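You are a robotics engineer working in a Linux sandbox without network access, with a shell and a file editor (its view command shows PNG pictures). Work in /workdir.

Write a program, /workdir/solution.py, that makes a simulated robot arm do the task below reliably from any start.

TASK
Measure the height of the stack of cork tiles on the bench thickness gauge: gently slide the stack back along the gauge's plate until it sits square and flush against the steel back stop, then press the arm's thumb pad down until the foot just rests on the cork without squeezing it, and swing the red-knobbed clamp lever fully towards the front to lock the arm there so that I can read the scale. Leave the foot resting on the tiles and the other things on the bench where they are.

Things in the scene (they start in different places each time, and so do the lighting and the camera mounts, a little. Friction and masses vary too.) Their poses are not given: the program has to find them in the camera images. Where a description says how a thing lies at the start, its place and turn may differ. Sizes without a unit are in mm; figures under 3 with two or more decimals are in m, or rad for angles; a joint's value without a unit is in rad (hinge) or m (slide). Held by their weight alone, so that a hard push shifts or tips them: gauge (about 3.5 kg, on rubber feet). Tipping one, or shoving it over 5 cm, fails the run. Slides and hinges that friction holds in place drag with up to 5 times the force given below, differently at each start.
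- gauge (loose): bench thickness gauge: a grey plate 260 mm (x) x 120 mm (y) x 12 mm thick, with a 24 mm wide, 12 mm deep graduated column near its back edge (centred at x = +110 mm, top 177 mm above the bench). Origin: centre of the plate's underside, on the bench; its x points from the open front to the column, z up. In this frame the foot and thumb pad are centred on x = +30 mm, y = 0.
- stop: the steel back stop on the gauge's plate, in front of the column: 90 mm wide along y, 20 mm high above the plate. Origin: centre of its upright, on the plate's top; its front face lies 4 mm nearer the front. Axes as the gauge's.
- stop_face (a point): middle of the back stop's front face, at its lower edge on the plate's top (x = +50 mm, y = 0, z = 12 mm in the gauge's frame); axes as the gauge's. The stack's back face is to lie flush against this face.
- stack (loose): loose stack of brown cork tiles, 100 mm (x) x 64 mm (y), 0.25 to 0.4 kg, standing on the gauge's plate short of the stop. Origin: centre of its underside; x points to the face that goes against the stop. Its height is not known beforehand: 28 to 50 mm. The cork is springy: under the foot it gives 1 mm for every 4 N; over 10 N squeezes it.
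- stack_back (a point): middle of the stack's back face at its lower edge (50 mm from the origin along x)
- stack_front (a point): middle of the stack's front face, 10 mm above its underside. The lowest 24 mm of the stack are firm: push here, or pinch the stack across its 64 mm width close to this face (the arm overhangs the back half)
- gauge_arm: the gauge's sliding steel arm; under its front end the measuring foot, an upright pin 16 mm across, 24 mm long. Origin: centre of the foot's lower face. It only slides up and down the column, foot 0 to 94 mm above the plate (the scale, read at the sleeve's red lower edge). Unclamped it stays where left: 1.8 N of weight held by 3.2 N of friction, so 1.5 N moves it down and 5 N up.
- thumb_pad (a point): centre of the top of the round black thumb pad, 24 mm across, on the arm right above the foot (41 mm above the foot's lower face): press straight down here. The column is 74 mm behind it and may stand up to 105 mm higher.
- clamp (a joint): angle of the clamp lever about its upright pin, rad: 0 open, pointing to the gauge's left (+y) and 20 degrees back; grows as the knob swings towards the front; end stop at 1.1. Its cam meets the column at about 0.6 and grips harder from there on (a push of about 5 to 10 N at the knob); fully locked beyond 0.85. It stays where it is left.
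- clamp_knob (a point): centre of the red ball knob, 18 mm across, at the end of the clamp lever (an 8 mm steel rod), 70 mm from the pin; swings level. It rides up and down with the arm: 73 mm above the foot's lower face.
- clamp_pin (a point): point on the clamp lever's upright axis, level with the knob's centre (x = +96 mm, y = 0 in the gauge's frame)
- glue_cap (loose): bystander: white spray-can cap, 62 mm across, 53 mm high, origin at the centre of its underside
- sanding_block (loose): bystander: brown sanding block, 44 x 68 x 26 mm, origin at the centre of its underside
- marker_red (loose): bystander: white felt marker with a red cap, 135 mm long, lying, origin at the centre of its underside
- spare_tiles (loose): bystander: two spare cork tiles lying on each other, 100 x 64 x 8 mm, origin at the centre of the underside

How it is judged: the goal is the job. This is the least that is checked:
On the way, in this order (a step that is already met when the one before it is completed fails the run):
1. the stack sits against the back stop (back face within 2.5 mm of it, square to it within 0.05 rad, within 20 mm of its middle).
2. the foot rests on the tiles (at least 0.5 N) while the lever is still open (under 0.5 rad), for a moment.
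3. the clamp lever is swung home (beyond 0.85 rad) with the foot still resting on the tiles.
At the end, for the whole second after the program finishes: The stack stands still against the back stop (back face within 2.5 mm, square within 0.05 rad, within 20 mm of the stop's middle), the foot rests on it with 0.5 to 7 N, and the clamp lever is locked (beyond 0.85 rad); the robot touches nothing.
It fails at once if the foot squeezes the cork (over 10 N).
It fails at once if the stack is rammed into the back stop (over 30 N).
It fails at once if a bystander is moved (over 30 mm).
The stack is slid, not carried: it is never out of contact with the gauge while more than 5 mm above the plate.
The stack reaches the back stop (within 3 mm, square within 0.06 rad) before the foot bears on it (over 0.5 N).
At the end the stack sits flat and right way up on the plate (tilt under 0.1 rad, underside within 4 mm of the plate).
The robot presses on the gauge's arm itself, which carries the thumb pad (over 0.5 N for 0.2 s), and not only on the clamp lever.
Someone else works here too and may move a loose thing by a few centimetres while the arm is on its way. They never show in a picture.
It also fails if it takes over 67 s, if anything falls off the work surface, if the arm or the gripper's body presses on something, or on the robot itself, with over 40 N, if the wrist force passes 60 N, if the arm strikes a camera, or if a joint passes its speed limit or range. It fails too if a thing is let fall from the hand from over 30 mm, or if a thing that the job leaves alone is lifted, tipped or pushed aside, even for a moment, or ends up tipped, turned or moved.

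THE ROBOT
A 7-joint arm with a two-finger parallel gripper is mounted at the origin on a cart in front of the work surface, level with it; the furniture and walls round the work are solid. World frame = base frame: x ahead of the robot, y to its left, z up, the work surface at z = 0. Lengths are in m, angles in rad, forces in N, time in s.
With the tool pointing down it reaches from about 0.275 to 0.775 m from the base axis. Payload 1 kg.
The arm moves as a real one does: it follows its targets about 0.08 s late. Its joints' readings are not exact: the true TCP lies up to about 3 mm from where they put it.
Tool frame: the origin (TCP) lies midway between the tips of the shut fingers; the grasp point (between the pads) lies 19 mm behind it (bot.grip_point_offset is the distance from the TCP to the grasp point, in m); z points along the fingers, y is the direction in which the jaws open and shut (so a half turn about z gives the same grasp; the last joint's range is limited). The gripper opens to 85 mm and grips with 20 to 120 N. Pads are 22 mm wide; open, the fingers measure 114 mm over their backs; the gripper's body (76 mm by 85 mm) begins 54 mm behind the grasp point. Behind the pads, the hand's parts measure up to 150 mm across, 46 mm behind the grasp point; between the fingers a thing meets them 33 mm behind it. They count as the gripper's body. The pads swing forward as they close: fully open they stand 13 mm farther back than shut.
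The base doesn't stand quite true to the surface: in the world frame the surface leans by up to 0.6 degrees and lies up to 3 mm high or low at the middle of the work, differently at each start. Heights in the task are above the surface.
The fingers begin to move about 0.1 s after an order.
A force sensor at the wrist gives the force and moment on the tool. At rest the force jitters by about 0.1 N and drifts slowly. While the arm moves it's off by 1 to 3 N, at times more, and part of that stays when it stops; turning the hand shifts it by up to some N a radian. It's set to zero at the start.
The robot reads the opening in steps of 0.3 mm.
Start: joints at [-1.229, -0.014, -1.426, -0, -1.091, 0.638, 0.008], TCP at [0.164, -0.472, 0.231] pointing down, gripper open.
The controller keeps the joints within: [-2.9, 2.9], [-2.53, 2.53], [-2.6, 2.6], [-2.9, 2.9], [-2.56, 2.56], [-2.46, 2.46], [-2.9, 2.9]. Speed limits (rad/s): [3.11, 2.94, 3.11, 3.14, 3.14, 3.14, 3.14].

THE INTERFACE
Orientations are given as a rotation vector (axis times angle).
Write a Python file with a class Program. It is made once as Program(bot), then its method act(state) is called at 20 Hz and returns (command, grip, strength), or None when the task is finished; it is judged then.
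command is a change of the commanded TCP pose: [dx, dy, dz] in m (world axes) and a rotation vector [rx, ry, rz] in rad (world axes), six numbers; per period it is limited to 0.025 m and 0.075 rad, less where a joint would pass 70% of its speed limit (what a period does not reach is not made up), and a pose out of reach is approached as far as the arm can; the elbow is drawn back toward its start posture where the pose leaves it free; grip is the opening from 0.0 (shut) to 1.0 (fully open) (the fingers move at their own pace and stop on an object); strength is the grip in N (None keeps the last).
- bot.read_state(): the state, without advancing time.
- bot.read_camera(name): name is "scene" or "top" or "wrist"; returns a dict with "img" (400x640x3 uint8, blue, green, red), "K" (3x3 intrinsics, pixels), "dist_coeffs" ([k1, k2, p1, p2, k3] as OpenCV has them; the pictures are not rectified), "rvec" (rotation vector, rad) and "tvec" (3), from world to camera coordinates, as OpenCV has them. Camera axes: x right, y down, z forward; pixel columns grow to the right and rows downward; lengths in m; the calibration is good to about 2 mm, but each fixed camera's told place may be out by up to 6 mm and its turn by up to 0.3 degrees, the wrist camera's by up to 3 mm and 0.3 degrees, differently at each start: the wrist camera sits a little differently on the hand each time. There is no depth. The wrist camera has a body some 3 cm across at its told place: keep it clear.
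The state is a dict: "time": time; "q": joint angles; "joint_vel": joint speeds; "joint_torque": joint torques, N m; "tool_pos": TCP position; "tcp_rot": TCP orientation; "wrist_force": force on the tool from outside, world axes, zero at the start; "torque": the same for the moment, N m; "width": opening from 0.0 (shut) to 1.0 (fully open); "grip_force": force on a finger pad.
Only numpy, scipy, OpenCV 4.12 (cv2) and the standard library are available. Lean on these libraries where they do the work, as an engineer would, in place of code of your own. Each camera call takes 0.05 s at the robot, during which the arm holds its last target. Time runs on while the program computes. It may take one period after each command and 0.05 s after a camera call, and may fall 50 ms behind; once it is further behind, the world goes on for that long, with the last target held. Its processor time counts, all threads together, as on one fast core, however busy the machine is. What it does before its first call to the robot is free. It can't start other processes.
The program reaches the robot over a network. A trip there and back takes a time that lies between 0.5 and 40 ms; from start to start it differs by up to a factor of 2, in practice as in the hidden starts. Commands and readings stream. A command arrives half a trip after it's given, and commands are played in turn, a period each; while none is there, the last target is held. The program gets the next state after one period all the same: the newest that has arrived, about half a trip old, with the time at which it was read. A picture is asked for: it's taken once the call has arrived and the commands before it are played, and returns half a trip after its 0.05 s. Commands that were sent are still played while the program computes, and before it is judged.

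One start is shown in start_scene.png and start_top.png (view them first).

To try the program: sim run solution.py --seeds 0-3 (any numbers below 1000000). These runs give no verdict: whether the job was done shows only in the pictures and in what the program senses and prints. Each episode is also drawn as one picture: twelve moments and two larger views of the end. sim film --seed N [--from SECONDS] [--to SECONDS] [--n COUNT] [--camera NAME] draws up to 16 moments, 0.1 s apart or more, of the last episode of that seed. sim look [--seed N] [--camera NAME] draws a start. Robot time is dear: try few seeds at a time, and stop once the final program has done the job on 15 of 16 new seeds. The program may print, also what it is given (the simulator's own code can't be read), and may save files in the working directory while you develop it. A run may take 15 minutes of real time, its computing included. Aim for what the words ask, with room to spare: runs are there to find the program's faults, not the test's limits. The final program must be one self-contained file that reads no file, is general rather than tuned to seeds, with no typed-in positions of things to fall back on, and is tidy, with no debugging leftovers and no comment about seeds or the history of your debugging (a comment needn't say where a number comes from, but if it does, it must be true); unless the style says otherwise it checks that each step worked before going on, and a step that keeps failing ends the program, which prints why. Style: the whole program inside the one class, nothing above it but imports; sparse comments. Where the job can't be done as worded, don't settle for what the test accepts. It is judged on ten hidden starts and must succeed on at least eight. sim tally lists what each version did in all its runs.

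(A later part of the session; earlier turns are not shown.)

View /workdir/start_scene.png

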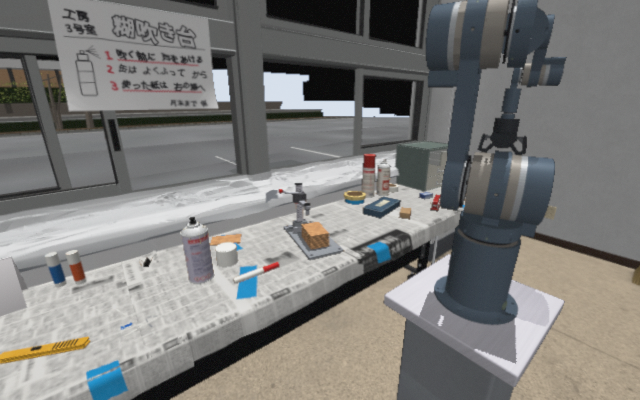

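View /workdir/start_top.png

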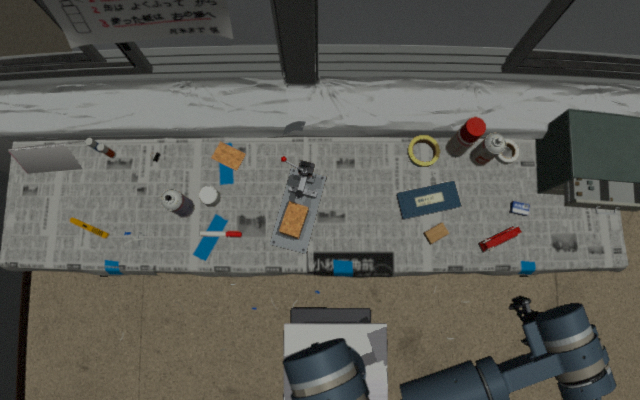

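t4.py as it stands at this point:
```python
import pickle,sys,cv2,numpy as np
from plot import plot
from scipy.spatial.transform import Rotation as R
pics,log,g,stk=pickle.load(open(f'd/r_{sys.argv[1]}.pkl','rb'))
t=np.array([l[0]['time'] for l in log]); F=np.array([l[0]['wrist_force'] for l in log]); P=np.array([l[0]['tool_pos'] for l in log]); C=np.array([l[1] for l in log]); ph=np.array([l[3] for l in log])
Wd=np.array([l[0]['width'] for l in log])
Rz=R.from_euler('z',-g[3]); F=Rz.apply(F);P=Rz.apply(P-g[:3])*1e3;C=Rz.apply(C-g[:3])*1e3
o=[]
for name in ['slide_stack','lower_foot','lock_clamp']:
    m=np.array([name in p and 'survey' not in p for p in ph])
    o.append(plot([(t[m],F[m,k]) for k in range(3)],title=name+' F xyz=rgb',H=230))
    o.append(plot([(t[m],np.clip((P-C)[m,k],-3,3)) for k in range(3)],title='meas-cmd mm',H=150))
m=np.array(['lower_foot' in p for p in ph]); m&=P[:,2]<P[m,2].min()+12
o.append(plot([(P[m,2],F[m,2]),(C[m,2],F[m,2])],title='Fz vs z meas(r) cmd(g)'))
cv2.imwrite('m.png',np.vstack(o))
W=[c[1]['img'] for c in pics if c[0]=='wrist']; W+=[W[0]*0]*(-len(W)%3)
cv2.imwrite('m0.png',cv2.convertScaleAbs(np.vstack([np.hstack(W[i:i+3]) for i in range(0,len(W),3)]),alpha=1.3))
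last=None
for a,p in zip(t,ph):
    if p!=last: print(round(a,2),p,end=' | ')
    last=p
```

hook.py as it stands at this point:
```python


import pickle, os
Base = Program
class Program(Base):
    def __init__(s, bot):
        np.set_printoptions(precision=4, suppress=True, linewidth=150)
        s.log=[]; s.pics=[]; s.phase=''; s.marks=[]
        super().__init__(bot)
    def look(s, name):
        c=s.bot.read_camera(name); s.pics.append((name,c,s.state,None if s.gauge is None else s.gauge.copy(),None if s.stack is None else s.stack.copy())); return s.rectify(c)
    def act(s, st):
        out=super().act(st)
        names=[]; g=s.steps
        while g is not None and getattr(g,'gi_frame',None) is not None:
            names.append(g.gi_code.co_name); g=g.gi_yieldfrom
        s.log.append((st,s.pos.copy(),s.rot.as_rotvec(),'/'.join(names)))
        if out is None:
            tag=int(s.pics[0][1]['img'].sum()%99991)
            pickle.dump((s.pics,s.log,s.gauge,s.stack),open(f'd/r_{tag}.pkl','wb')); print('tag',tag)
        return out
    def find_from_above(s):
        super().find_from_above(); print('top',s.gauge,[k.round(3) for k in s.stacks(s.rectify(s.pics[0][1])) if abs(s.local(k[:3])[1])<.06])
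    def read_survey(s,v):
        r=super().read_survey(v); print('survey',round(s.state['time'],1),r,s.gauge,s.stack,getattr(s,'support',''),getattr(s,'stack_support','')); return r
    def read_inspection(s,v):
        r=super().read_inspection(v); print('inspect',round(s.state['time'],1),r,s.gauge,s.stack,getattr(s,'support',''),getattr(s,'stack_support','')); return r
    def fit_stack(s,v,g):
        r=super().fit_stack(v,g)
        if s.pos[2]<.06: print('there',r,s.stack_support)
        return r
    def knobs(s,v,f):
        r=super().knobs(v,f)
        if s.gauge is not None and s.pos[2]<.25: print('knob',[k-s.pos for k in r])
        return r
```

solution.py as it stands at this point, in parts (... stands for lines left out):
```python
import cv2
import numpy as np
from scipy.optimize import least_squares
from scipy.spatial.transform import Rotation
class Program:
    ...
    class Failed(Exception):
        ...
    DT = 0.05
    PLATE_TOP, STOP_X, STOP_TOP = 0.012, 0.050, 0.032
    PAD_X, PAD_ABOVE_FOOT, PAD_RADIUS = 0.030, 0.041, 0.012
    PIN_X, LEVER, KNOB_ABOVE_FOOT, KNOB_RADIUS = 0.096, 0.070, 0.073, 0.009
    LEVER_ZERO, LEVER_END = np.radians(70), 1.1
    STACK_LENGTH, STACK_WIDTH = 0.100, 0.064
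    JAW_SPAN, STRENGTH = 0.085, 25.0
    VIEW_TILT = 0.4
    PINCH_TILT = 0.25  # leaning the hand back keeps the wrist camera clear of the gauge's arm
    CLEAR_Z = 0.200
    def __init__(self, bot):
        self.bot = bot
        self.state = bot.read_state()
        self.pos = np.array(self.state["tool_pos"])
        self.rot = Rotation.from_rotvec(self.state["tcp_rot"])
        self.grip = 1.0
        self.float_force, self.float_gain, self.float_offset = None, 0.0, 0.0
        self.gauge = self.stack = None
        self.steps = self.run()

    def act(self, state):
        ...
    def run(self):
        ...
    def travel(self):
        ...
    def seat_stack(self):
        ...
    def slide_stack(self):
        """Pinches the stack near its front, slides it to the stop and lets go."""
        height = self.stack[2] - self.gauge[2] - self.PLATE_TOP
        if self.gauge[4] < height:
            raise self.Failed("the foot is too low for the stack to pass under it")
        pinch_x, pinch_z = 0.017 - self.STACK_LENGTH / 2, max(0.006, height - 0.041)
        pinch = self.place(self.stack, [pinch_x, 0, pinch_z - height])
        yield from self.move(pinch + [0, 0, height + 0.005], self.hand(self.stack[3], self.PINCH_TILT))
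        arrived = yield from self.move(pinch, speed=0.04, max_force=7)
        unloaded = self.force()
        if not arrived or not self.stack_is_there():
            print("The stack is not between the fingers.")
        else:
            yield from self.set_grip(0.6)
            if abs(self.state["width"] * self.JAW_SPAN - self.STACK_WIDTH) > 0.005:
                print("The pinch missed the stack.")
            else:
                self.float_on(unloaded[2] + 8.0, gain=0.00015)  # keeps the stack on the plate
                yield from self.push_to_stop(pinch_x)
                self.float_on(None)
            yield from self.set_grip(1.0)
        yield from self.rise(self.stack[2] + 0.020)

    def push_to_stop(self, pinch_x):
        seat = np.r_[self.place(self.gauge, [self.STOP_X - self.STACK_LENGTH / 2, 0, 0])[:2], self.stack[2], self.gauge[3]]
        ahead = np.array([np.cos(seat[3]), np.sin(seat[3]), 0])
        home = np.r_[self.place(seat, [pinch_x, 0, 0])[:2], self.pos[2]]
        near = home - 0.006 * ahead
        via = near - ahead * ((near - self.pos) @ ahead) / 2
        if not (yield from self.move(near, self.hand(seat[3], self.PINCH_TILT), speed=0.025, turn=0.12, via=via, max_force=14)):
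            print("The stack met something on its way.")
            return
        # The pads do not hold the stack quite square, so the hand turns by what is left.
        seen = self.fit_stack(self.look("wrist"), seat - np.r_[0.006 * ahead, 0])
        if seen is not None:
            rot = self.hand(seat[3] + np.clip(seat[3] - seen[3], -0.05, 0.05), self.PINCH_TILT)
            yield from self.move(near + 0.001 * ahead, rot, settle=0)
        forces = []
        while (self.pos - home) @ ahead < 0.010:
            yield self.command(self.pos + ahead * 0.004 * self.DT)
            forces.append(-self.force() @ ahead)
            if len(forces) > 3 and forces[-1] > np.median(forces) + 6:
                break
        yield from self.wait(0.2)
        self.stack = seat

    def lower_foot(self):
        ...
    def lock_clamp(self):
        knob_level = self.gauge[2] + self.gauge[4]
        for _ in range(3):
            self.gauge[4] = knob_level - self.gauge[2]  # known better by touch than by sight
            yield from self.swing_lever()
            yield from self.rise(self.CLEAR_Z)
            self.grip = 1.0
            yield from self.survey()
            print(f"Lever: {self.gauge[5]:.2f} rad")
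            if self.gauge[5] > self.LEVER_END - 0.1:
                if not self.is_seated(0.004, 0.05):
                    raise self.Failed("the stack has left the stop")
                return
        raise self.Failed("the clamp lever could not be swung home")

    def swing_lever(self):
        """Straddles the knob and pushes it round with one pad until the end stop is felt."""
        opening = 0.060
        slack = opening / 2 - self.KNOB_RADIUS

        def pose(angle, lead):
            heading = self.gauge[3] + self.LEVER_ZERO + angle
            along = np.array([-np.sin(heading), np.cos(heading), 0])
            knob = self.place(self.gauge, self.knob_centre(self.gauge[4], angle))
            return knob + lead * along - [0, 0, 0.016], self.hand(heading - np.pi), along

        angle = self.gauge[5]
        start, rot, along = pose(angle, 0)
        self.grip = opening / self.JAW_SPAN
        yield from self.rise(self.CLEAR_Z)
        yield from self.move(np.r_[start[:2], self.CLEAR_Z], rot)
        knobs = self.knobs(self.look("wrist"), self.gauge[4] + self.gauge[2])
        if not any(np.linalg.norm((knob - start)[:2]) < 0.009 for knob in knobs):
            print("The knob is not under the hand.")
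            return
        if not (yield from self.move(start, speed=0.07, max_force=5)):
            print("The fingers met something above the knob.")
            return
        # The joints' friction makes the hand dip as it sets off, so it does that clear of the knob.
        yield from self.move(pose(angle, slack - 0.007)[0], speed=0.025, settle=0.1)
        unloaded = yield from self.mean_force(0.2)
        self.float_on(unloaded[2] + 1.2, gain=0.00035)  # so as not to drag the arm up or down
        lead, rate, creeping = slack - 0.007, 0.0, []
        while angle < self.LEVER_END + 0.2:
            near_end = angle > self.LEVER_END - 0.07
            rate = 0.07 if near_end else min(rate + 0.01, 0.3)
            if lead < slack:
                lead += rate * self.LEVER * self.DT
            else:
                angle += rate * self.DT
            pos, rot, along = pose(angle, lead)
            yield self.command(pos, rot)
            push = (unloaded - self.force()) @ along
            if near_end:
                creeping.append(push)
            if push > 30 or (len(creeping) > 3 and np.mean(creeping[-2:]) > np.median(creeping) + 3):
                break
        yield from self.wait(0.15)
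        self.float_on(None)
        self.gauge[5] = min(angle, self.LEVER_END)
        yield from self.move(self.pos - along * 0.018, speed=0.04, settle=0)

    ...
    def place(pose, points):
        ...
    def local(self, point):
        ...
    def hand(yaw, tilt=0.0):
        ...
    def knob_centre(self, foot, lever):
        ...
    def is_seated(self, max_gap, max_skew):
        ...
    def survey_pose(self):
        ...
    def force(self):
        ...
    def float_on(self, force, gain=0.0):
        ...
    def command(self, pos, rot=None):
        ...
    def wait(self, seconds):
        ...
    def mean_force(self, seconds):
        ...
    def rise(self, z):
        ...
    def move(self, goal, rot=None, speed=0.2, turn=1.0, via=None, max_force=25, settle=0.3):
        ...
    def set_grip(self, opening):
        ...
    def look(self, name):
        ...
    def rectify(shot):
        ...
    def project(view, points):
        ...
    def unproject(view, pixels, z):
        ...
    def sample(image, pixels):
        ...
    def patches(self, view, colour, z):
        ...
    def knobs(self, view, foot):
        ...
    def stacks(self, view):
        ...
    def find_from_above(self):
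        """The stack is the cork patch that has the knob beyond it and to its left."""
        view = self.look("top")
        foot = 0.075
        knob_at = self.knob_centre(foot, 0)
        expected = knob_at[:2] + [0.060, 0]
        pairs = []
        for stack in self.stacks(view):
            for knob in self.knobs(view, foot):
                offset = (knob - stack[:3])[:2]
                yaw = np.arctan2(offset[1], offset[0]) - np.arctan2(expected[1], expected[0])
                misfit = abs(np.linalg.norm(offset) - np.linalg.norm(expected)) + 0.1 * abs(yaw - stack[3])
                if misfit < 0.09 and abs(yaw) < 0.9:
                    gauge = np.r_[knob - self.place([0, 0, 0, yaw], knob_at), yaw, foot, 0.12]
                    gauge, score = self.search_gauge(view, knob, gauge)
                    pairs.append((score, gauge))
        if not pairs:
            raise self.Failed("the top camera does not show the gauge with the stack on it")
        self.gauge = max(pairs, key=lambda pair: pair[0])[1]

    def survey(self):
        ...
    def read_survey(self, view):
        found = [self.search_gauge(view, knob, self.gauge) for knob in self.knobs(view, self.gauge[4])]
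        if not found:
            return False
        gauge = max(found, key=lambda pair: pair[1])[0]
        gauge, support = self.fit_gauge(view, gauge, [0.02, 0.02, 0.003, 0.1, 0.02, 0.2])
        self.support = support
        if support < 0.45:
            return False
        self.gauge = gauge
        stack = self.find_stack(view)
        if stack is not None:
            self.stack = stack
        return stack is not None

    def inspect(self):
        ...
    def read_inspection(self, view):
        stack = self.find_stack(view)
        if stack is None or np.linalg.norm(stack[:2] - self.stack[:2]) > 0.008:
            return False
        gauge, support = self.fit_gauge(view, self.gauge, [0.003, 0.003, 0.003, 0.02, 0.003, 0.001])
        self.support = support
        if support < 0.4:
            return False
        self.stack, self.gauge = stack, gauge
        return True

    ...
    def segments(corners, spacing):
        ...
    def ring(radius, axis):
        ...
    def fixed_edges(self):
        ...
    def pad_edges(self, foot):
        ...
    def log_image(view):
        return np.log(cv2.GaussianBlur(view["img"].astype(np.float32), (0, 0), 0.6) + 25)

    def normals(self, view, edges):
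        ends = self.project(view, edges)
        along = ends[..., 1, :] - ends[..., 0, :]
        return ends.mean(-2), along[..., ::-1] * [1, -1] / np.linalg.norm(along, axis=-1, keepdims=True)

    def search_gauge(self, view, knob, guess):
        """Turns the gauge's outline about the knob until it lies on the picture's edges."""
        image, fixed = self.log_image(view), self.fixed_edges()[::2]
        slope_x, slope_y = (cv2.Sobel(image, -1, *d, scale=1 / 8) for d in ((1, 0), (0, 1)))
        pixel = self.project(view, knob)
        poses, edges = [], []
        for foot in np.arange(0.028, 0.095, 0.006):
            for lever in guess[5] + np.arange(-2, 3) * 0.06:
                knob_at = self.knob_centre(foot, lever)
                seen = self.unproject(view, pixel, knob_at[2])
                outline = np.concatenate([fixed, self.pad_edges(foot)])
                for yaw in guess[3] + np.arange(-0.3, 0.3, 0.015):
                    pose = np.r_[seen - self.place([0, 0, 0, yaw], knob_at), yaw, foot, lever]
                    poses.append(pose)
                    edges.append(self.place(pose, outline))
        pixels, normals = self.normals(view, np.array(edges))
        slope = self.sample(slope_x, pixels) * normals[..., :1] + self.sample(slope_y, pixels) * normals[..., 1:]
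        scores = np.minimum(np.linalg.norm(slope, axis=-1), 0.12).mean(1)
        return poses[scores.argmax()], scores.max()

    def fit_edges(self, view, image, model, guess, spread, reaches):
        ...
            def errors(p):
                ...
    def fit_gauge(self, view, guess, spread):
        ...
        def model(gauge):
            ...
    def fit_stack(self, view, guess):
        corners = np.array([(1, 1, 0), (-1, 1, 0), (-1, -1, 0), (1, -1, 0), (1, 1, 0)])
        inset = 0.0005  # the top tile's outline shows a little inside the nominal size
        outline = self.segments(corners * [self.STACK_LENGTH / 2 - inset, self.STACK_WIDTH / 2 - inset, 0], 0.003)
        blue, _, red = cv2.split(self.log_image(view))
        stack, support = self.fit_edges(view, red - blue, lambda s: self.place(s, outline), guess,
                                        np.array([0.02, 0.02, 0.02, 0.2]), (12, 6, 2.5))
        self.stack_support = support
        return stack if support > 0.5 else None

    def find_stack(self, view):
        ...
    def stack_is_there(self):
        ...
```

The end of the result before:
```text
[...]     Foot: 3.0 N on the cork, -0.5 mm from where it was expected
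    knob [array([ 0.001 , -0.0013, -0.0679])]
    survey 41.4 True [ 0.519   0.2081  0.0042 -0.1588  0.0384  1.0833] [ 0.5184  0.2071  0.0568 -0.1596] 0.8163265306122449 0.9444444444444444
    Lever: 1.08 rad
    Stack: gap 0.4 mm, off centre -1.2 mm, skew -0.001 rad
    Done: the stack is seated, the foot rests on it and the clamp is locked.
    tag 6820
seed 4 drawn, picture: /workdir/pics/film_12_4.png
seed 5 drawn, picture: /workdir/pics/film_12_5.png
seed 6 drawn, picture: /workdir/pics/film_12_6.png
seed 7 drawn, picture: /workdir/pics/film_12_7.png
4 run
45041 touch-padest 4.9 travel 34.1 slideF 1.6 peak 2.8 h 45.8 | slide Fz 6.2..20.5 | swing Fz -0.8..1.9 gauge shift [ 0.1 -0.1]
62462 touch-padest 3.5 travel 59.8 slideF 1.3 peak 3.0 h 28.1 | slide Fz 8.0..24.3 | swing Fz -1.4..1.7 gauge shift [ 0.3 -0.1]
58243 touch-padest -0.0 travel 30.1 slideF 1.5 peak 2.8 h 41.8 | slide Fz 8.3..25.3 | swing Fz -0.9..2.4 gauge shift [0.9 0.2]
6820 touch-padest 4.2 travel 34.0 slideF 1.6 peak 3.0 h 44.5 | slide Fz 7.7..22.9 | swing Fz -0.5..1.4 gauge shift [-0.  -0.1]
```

```bash
cd /workdir; python3 t4.py 45041 >/dev/null; cp m0.png m2.png;  python3 t4.py 58243 >/dev/null
```

View /workdir/m2.png

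View /workdir/m.png

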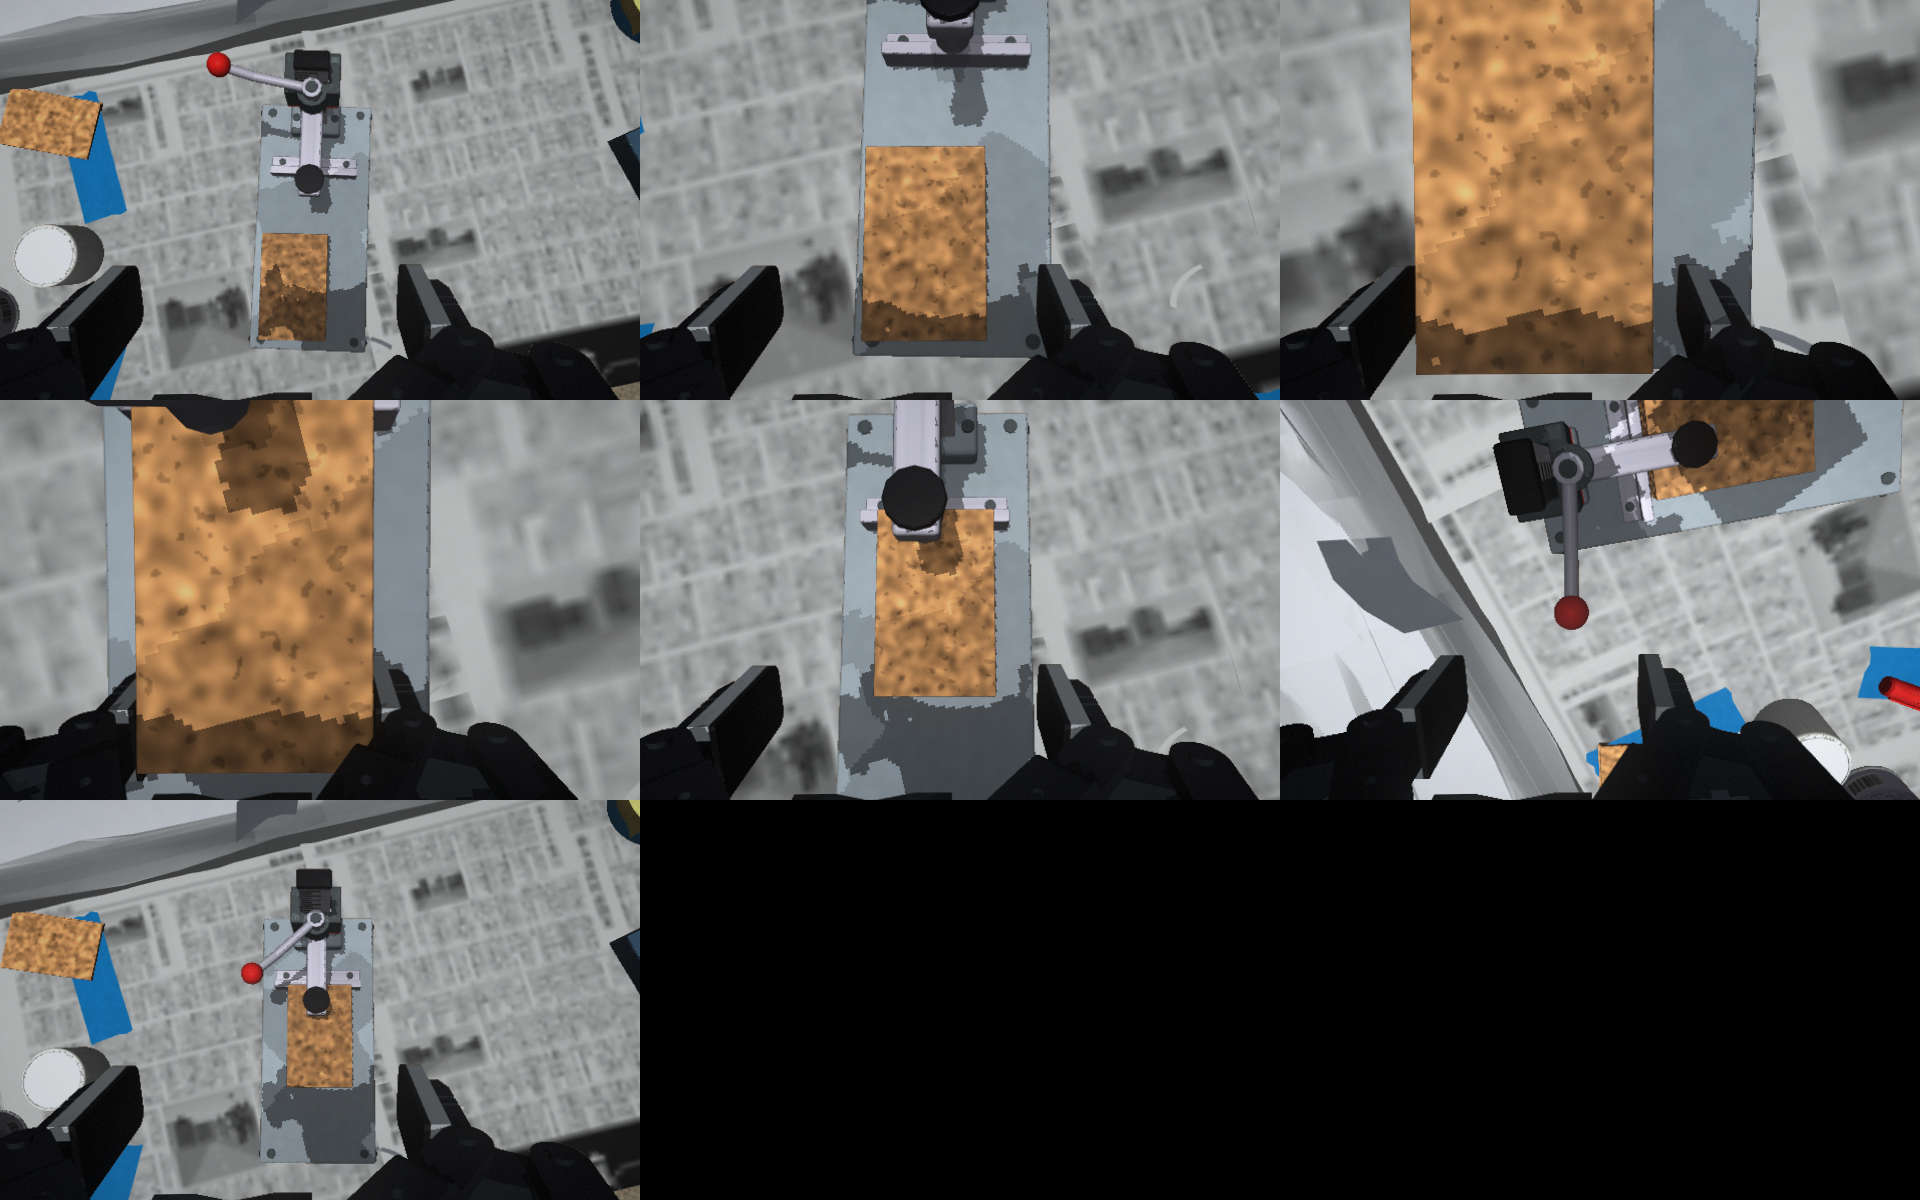

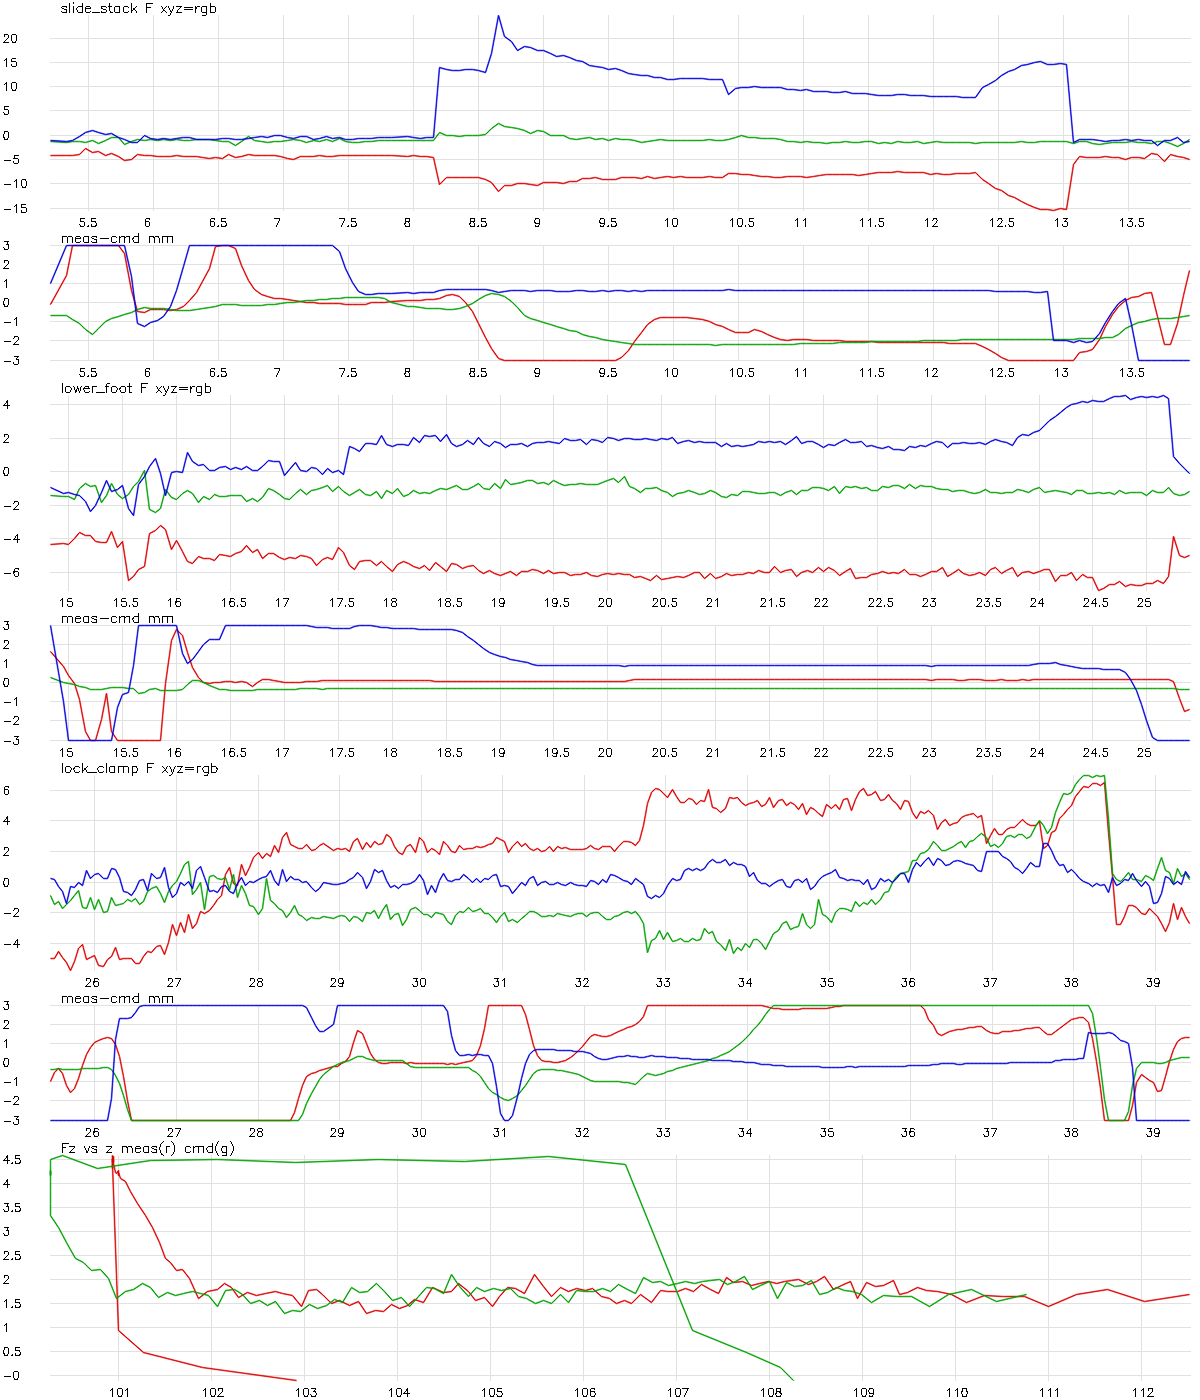

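```bash
cd /workdir; cat > ed.py <<'E'
s=open('solution.py').read()
def rep(a,b):
    global s
    assert s.count(a)==1,a
    s=s.replace(a,b)
rep('''                self.float_on(unloaded[2] + 8.0''','''                yield self.command(self.pos + [0, 0, 0.001])  # the closing pads press the stack down
                yield from self.wait(0.2)
                self.float_on(unloaded[2] + 8.0''')
rep('max_force=14','max_force=16')
rep('''        knobs = self.knobs(self.look("wrist"), self.gauge[4] + self.gauge[2])
        if not any(np.linalg.norm((knob - start)[:2]) < 0.009 for knob in knobs):
            print("The knob is not under the hand.")
            return
        if not (yield from self.move(start, speed=0.07, max_force=5)):
''','''        misses = [(knob - start)[:2] for knob in self.knobs(self.look("wrist"), self.gauge[2] + self.gauge[4])]
        miss = min(misses, key=np.linalg.norm, default=None)
        if miss is None or np.linalg.norm(miss) > 0.012:
            print("The knob is not under the hand.")
            return
        self.gauge[:2] += miss / 2  # views from two sides share out the camera's mounting error
        if not (yield from self.move(pose(angle, 0)[0], speed=0.07, max_force=6)):
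''')
rep('''        yield from self.move(pose(angle, slack - 0.007)[0], speed=0.025, settle=0.1)
''','''        lead, rate, creeping = slack - 0.007, 0.0, []
        yield from self.move(pose(angle, lead)[0], speed=0.025, settle=0.1)
''')
rep('''        lead, rate, creeping = slack - 0.007, 0.0, []
        while''','''        while''')
open('solution.py','w').write(s)
E
python3 ed.py
cat > t7.py <<'E'
import pickle,glob,numpy as np,cv2
from solution import Program
np.set_printoptions(precision=3,suppress=True,linewidth=160)
rng=np.random.default_rng(0)
for f in sorted(glob.glob('d/r_*')):
    pics,log,g,stk=pickle.load(open(f,'rb'))
    P=Program.__new__(Program); G,S=pics[2][3],pics[2][4]; errs=[];sup=[];wr=[];ins=[]
    def light(c):
        c=dict(c); c['img']=np.clip(c['img']*rng.uniform(.65,1.3)*rng.uniform(.93,1.07,3)+rng.normal(0,1.5,c['img'].shape),0,255).astype(np.uint8); return P.rectify(c)
    for k in range(6):
        P.gauge=G+np.r_[rng.uniform(-.04,.04,2),0,rng.uniform(-.2,.2),rng.uniform(-.02,.02),0]; P.gauge[2]=0;P.gauge[5]=rng.choice([0,.12,.24]); P.stack=None
        ok=P.read_survey(light(pics[1][1])); sup.append(P.support if ok else -1); errs.append(abs(P.gauge-G))
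        if ok: ins.append(P.support if P.read_inspection(light(pics[2][1])) else -1)
        wr.append(P.fit_gauge(P.rectify(pics[2][1]),G+np.r_[rng.choice([-1,1],2)*rng.uniform(.01,.03,2),0,0,0,0],[0.003, 0.003, 0.003, 0.02, 0.003, 0.001])[1])
    print(f,np.max(errs,0),'survey',round(min(sup),2),'inspect',round(min(ins),2),'wrong',np.round(max(wr),2))
E
python3 t7.py
rm -f pics/look_*; for s in $(seq 100 139); do sim look --seed $s --camera top >/dev/null; done
cat > t8.py <<'E'
import pickle,glob,numpy as np,cv2
from solution import Program
np.set_printoptions(precision=3,suppress=True,linewidth=160)
c=pickle.load(open('d/p0.pkl','rb'))['top']; o=[];G=[]
for f in sorted(glob.glob('pics/look_*')):
    c['img']=cv2.imread(f); P=Program.__new__(Program); v=P.rectify(c); P.look=lambda n:v; im=v['img'].copy()
    try:
        P.find_from_above(); G.append(P.gauge)
        cv2.polylines(im,[P.project(v,P.place(P.gauge,[(.13,.06,.012),(-.13,.06,.012),(-.13,-.06,.012),(.13,-.06,.012)])).round().astype(np.int32)],True,(0,255,0))
    except P.Failed as e: print(f,e)
    o.append(im[100:290,200:400])
print(np.min(G,0),np.max(G,0))
cv2.imwrite('m.png',np.vstack([np.hstack(o[i:i+8]) for i in range(0,40,8)]))
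E
python3 t8.py
```

View /workdir/m.png

```text
d/r_37996.pkl [0.    0.    0.    0.    0.    0.003] survey 0.83 inspect 0.75 wrong 0.17
d/r_40661.pkl [0.    0.    0.    0.    0.    0.004] survey 0.8 inspect 0.83 wrong 0.18
d/r_45041.pkl [0.    0.    0.    0.001 0.    0.005] survey 0.68 inspect 0.61 wrong 0.2
d/r_56676.pkl [0.    0.    0.    0.    0.001 0.002] survey 0.91 inspect 0.84 wrong 0.2
d/r_58243.pkl [0.011 0.    0.005 0.002 0.008 0.084] survey 0.58 inspect 0.52 wrong 0.2
d/r_61706.pkl [0.    0.    0.    0.    0.    0.002] survey 0.85 inspect 0.84 wrong 0.29
d/r_62462.pkl [0.    0.    0.    0.    0.    0.002] survey 0.85 inspect 0.87 wrong 0.18
d/r_6820.pkl [0.    0.    0.    0.001 0.    0.003] survey 0.84 inspect 0.84 wrong 0.21
[ 0.485 -0.07   0.    -0.337  0.04   0.   ] [0.667 0.209 0.    0.408 0.094 0.24 ]
```

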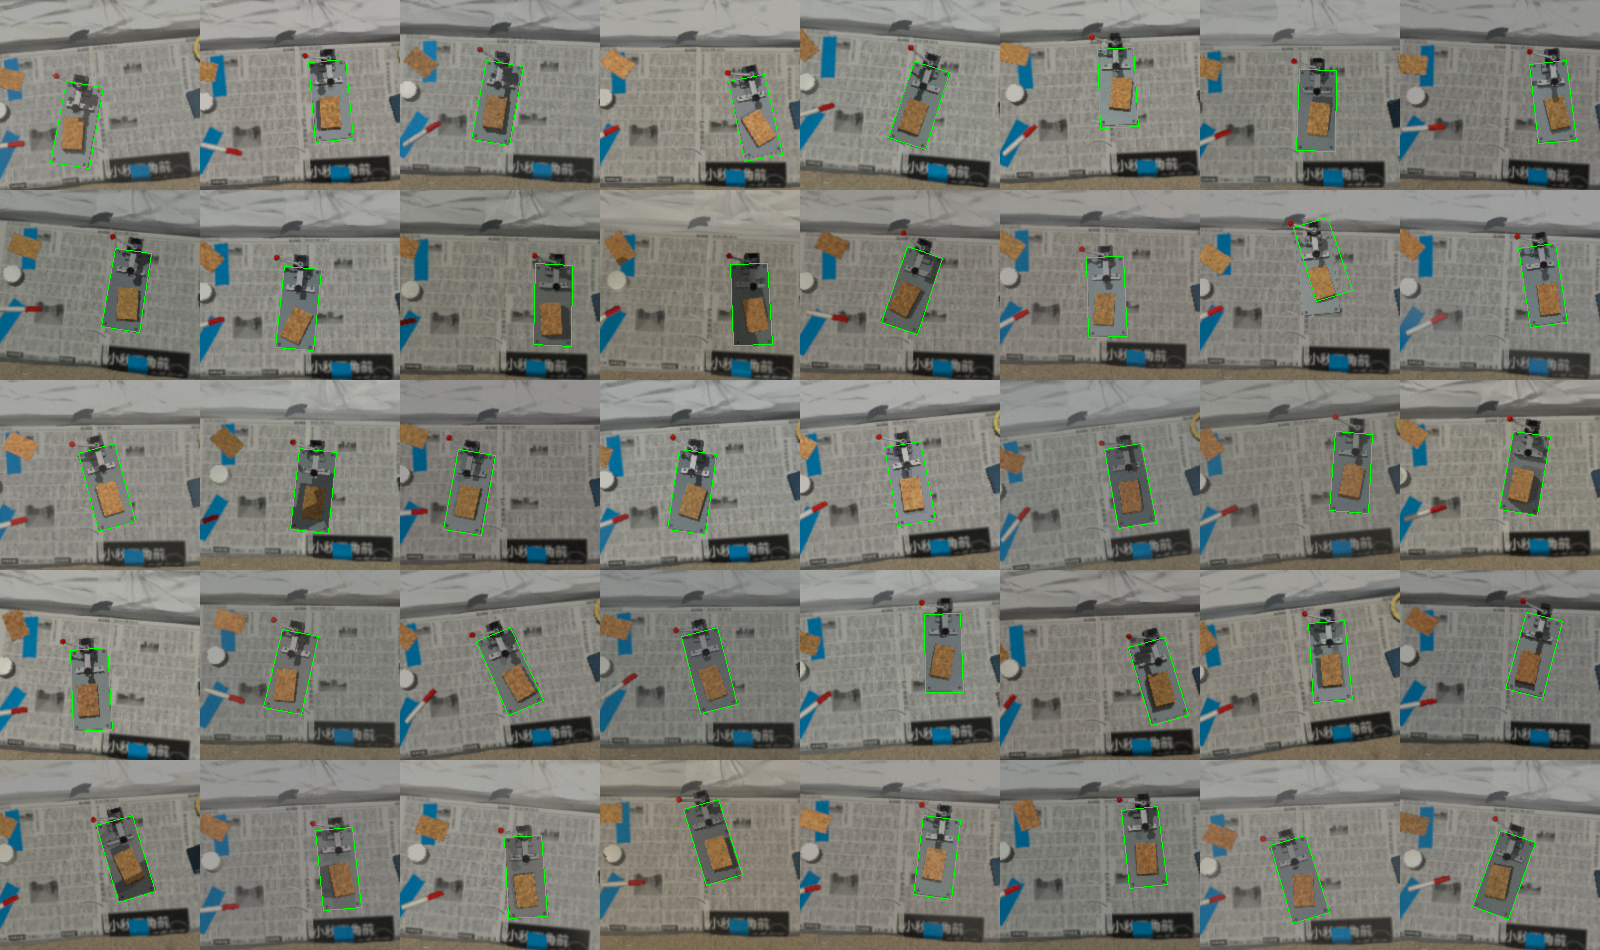

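```bash
cd /workdir; cat > ed.py <<'E'
s=open('solution.py').read()
def rep(a,b,n=1):
    global s
    assert s.count(a)==n,a
    s=s.replace(a,b)
rep('''        self.gauge = self.stack = None
''','''        self.gauge = self.stack = None
        self.feet, self.levers = np.arange(0.046, 0.095, 0.006), np.arange(0, 0.31, 0.05)  # where to search
''')
rep('''        knob_level = self.gauge[2] + self.gauge[4]
''','''        foot_level = self.gauge[2] + self.gauge[4]
        self.feet, self.levers = self.gauge[4] + np.arange(-2, 2) * 0.006, np.linspace(0, self.LEVER_END, 23)
''')
rep('knob_level - self','foot_level - self')
rep("        self.gauge[5] = min(angle, self.LEVER_END)\n","")
rep('''yaw, foot, 0.12]
                    gauge, score = self.search_gauge(view, knob, gauge)
                    pairs.append((score, gauge))
''','''yaw, foot, 0]
                    pairs.append((self.search_gauge(view, knob, yaw)[1], gauge))
''')
rep('self.search_gauge(view, knob, self.gauge)','self.search_gauge(view, knob, self.gauge[3])')
rep('def search_gauge(self, view, knob, guess):','def search_gauge(self, view, knob, rough_yaw):')
a=s.index('        poses, edges = [], []'); b=s.index('        slope = self.sample(slope_x')
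s=s[:a]+'''        poses, edges = [], []
        for foot in self.feet:
            outline = np.concatenate([fixed, self.pad_edges(foot)])
            seen = self.unproject(view, pixel, self.knob_centre(foot, 0)[2])
            for yaw in rough_yaw + np.arange(-0.3, 0.3, 0.015):
                for lever in self.levers:
                    pose = np.r_[seen - self.place([0, 0, 0, yaw], self.knob_centre(foot, lever)), yaw, foot, lever]
                    poses.append(pose)
                    edges.append(self.place(pose, outline))
        pixels, normals = self.normals(view, np.array(edges))
'''+s[b:]
rep("        self.support = support\n","",2)
rep("        self.stack_support = support\n","")
rep("if support < 0.4:","if support < 0.35:")
rep("if support < 0.45:","if support < 0.4:")
open('solution.py','w').write(s)
h=open('hook.py').read()
h=h.replace("print('there',r,s.stack_support)","print('there',r)")
h+='''    def fit_edges(s,v,im,*a):
        r=super().fit_edges(v,im,*a); setattr(s,'support' if im.ndim==3 else 'stack_support',round(r[1],2)); return r
'''
open('hook.py','w').write(h)
E
python3 ed.py; cat solution.py hook.py > dev.py
sed -i 's/from solution import Program/from dev import Program, Base\nProgram.read_survey=Base.read_survey;Program.read_inspection=Base.read_inspection;Program.fit_stack=Base.fit_stack;Program.knobs=Base.knobs\nProgram.feet,Program.levers=np.arange(0.046, 0.095, 0.006), np.arange(0, 0.31, 0.05)/' t7.py; python3 t7.py
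sed -i 's/^c=pickle/Program.feet,Program.levers=np.arange(0.046, 0.095, 0.006), np.arange(0, 0.31, 0.05)\nc=pickle/' t8.py; python3 t8.py; python3 -c "
import glob
f=sorted(glob.glob('pics/look_*')); n=[int(x.split('_')[1][:-4]) for x in f]; print({i:100+k-min(n) for i,k in enumerate(n)})"
```

View /workdir/m.png

```text
d/r_37996.pkl [0.    0.    0.    0.001 0.    0.004] survey 0.84 inspect 0.75 wrong 0.17
d/r_40661.pkl [0.    0.    0.    0.    0.    0.004] survey 0.8 inspect 0.83 wrong 0.18
d/r_45041.pkl [0.    0.    0.    0.001 0.001 0.004] survey 0.68 inspect 0.62 wrong 0.2
d/r_56676.pkl [0.    0.    0.    0.    0.    0.001] survey 0.89 inspect 0.85 wrong 0.2
d/r_58243.pkl [0.    0.    0.002 0.002 0.001 0.005] survey 0.65 inspect 0.84 wrong 0.2
d/r_61706.pkl [0.    0.    0.    0.    0.    0.002] survey 0.85 inspect 0.85 wrong 0.29
d/r_62462.pkl [0.    0.    0.    0.    0.    0.001] survey 0.83 inspect 0.86 wrong 0.18
d/r_6820.pkl [0.    0.    0.    0.001 0.    0.003] survey 0.86 inspect 0.84 wrong 0.21
[ 0.478 -0.072  0.    -0.344  0.075  0.   ] [0.626 0.202 0.    0.483 0.075 0.   ]
{0: 100, 1: 101, 2: 102, 3: 103, 4: 104, 5: 105, 6: 106, 7: 107, 8: 108, 9: 109, 10: 110, 11: 111, 12: 112, 13: 113, 14: 114, 15: 115, 16: 116, 17: 117, 18: 118, 19: 119, 20: 120, 21: 121, 22: 122, 23: 123, 24: 124, 25: 125, 26: 126, 27: 127, 28: 128, 29: 129, 30: 130, 31: 131, 32: 132, 33: 133, 34: 134, 35: 135, 36: 136, 37: 137, 38: 138, 39: 139}
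```

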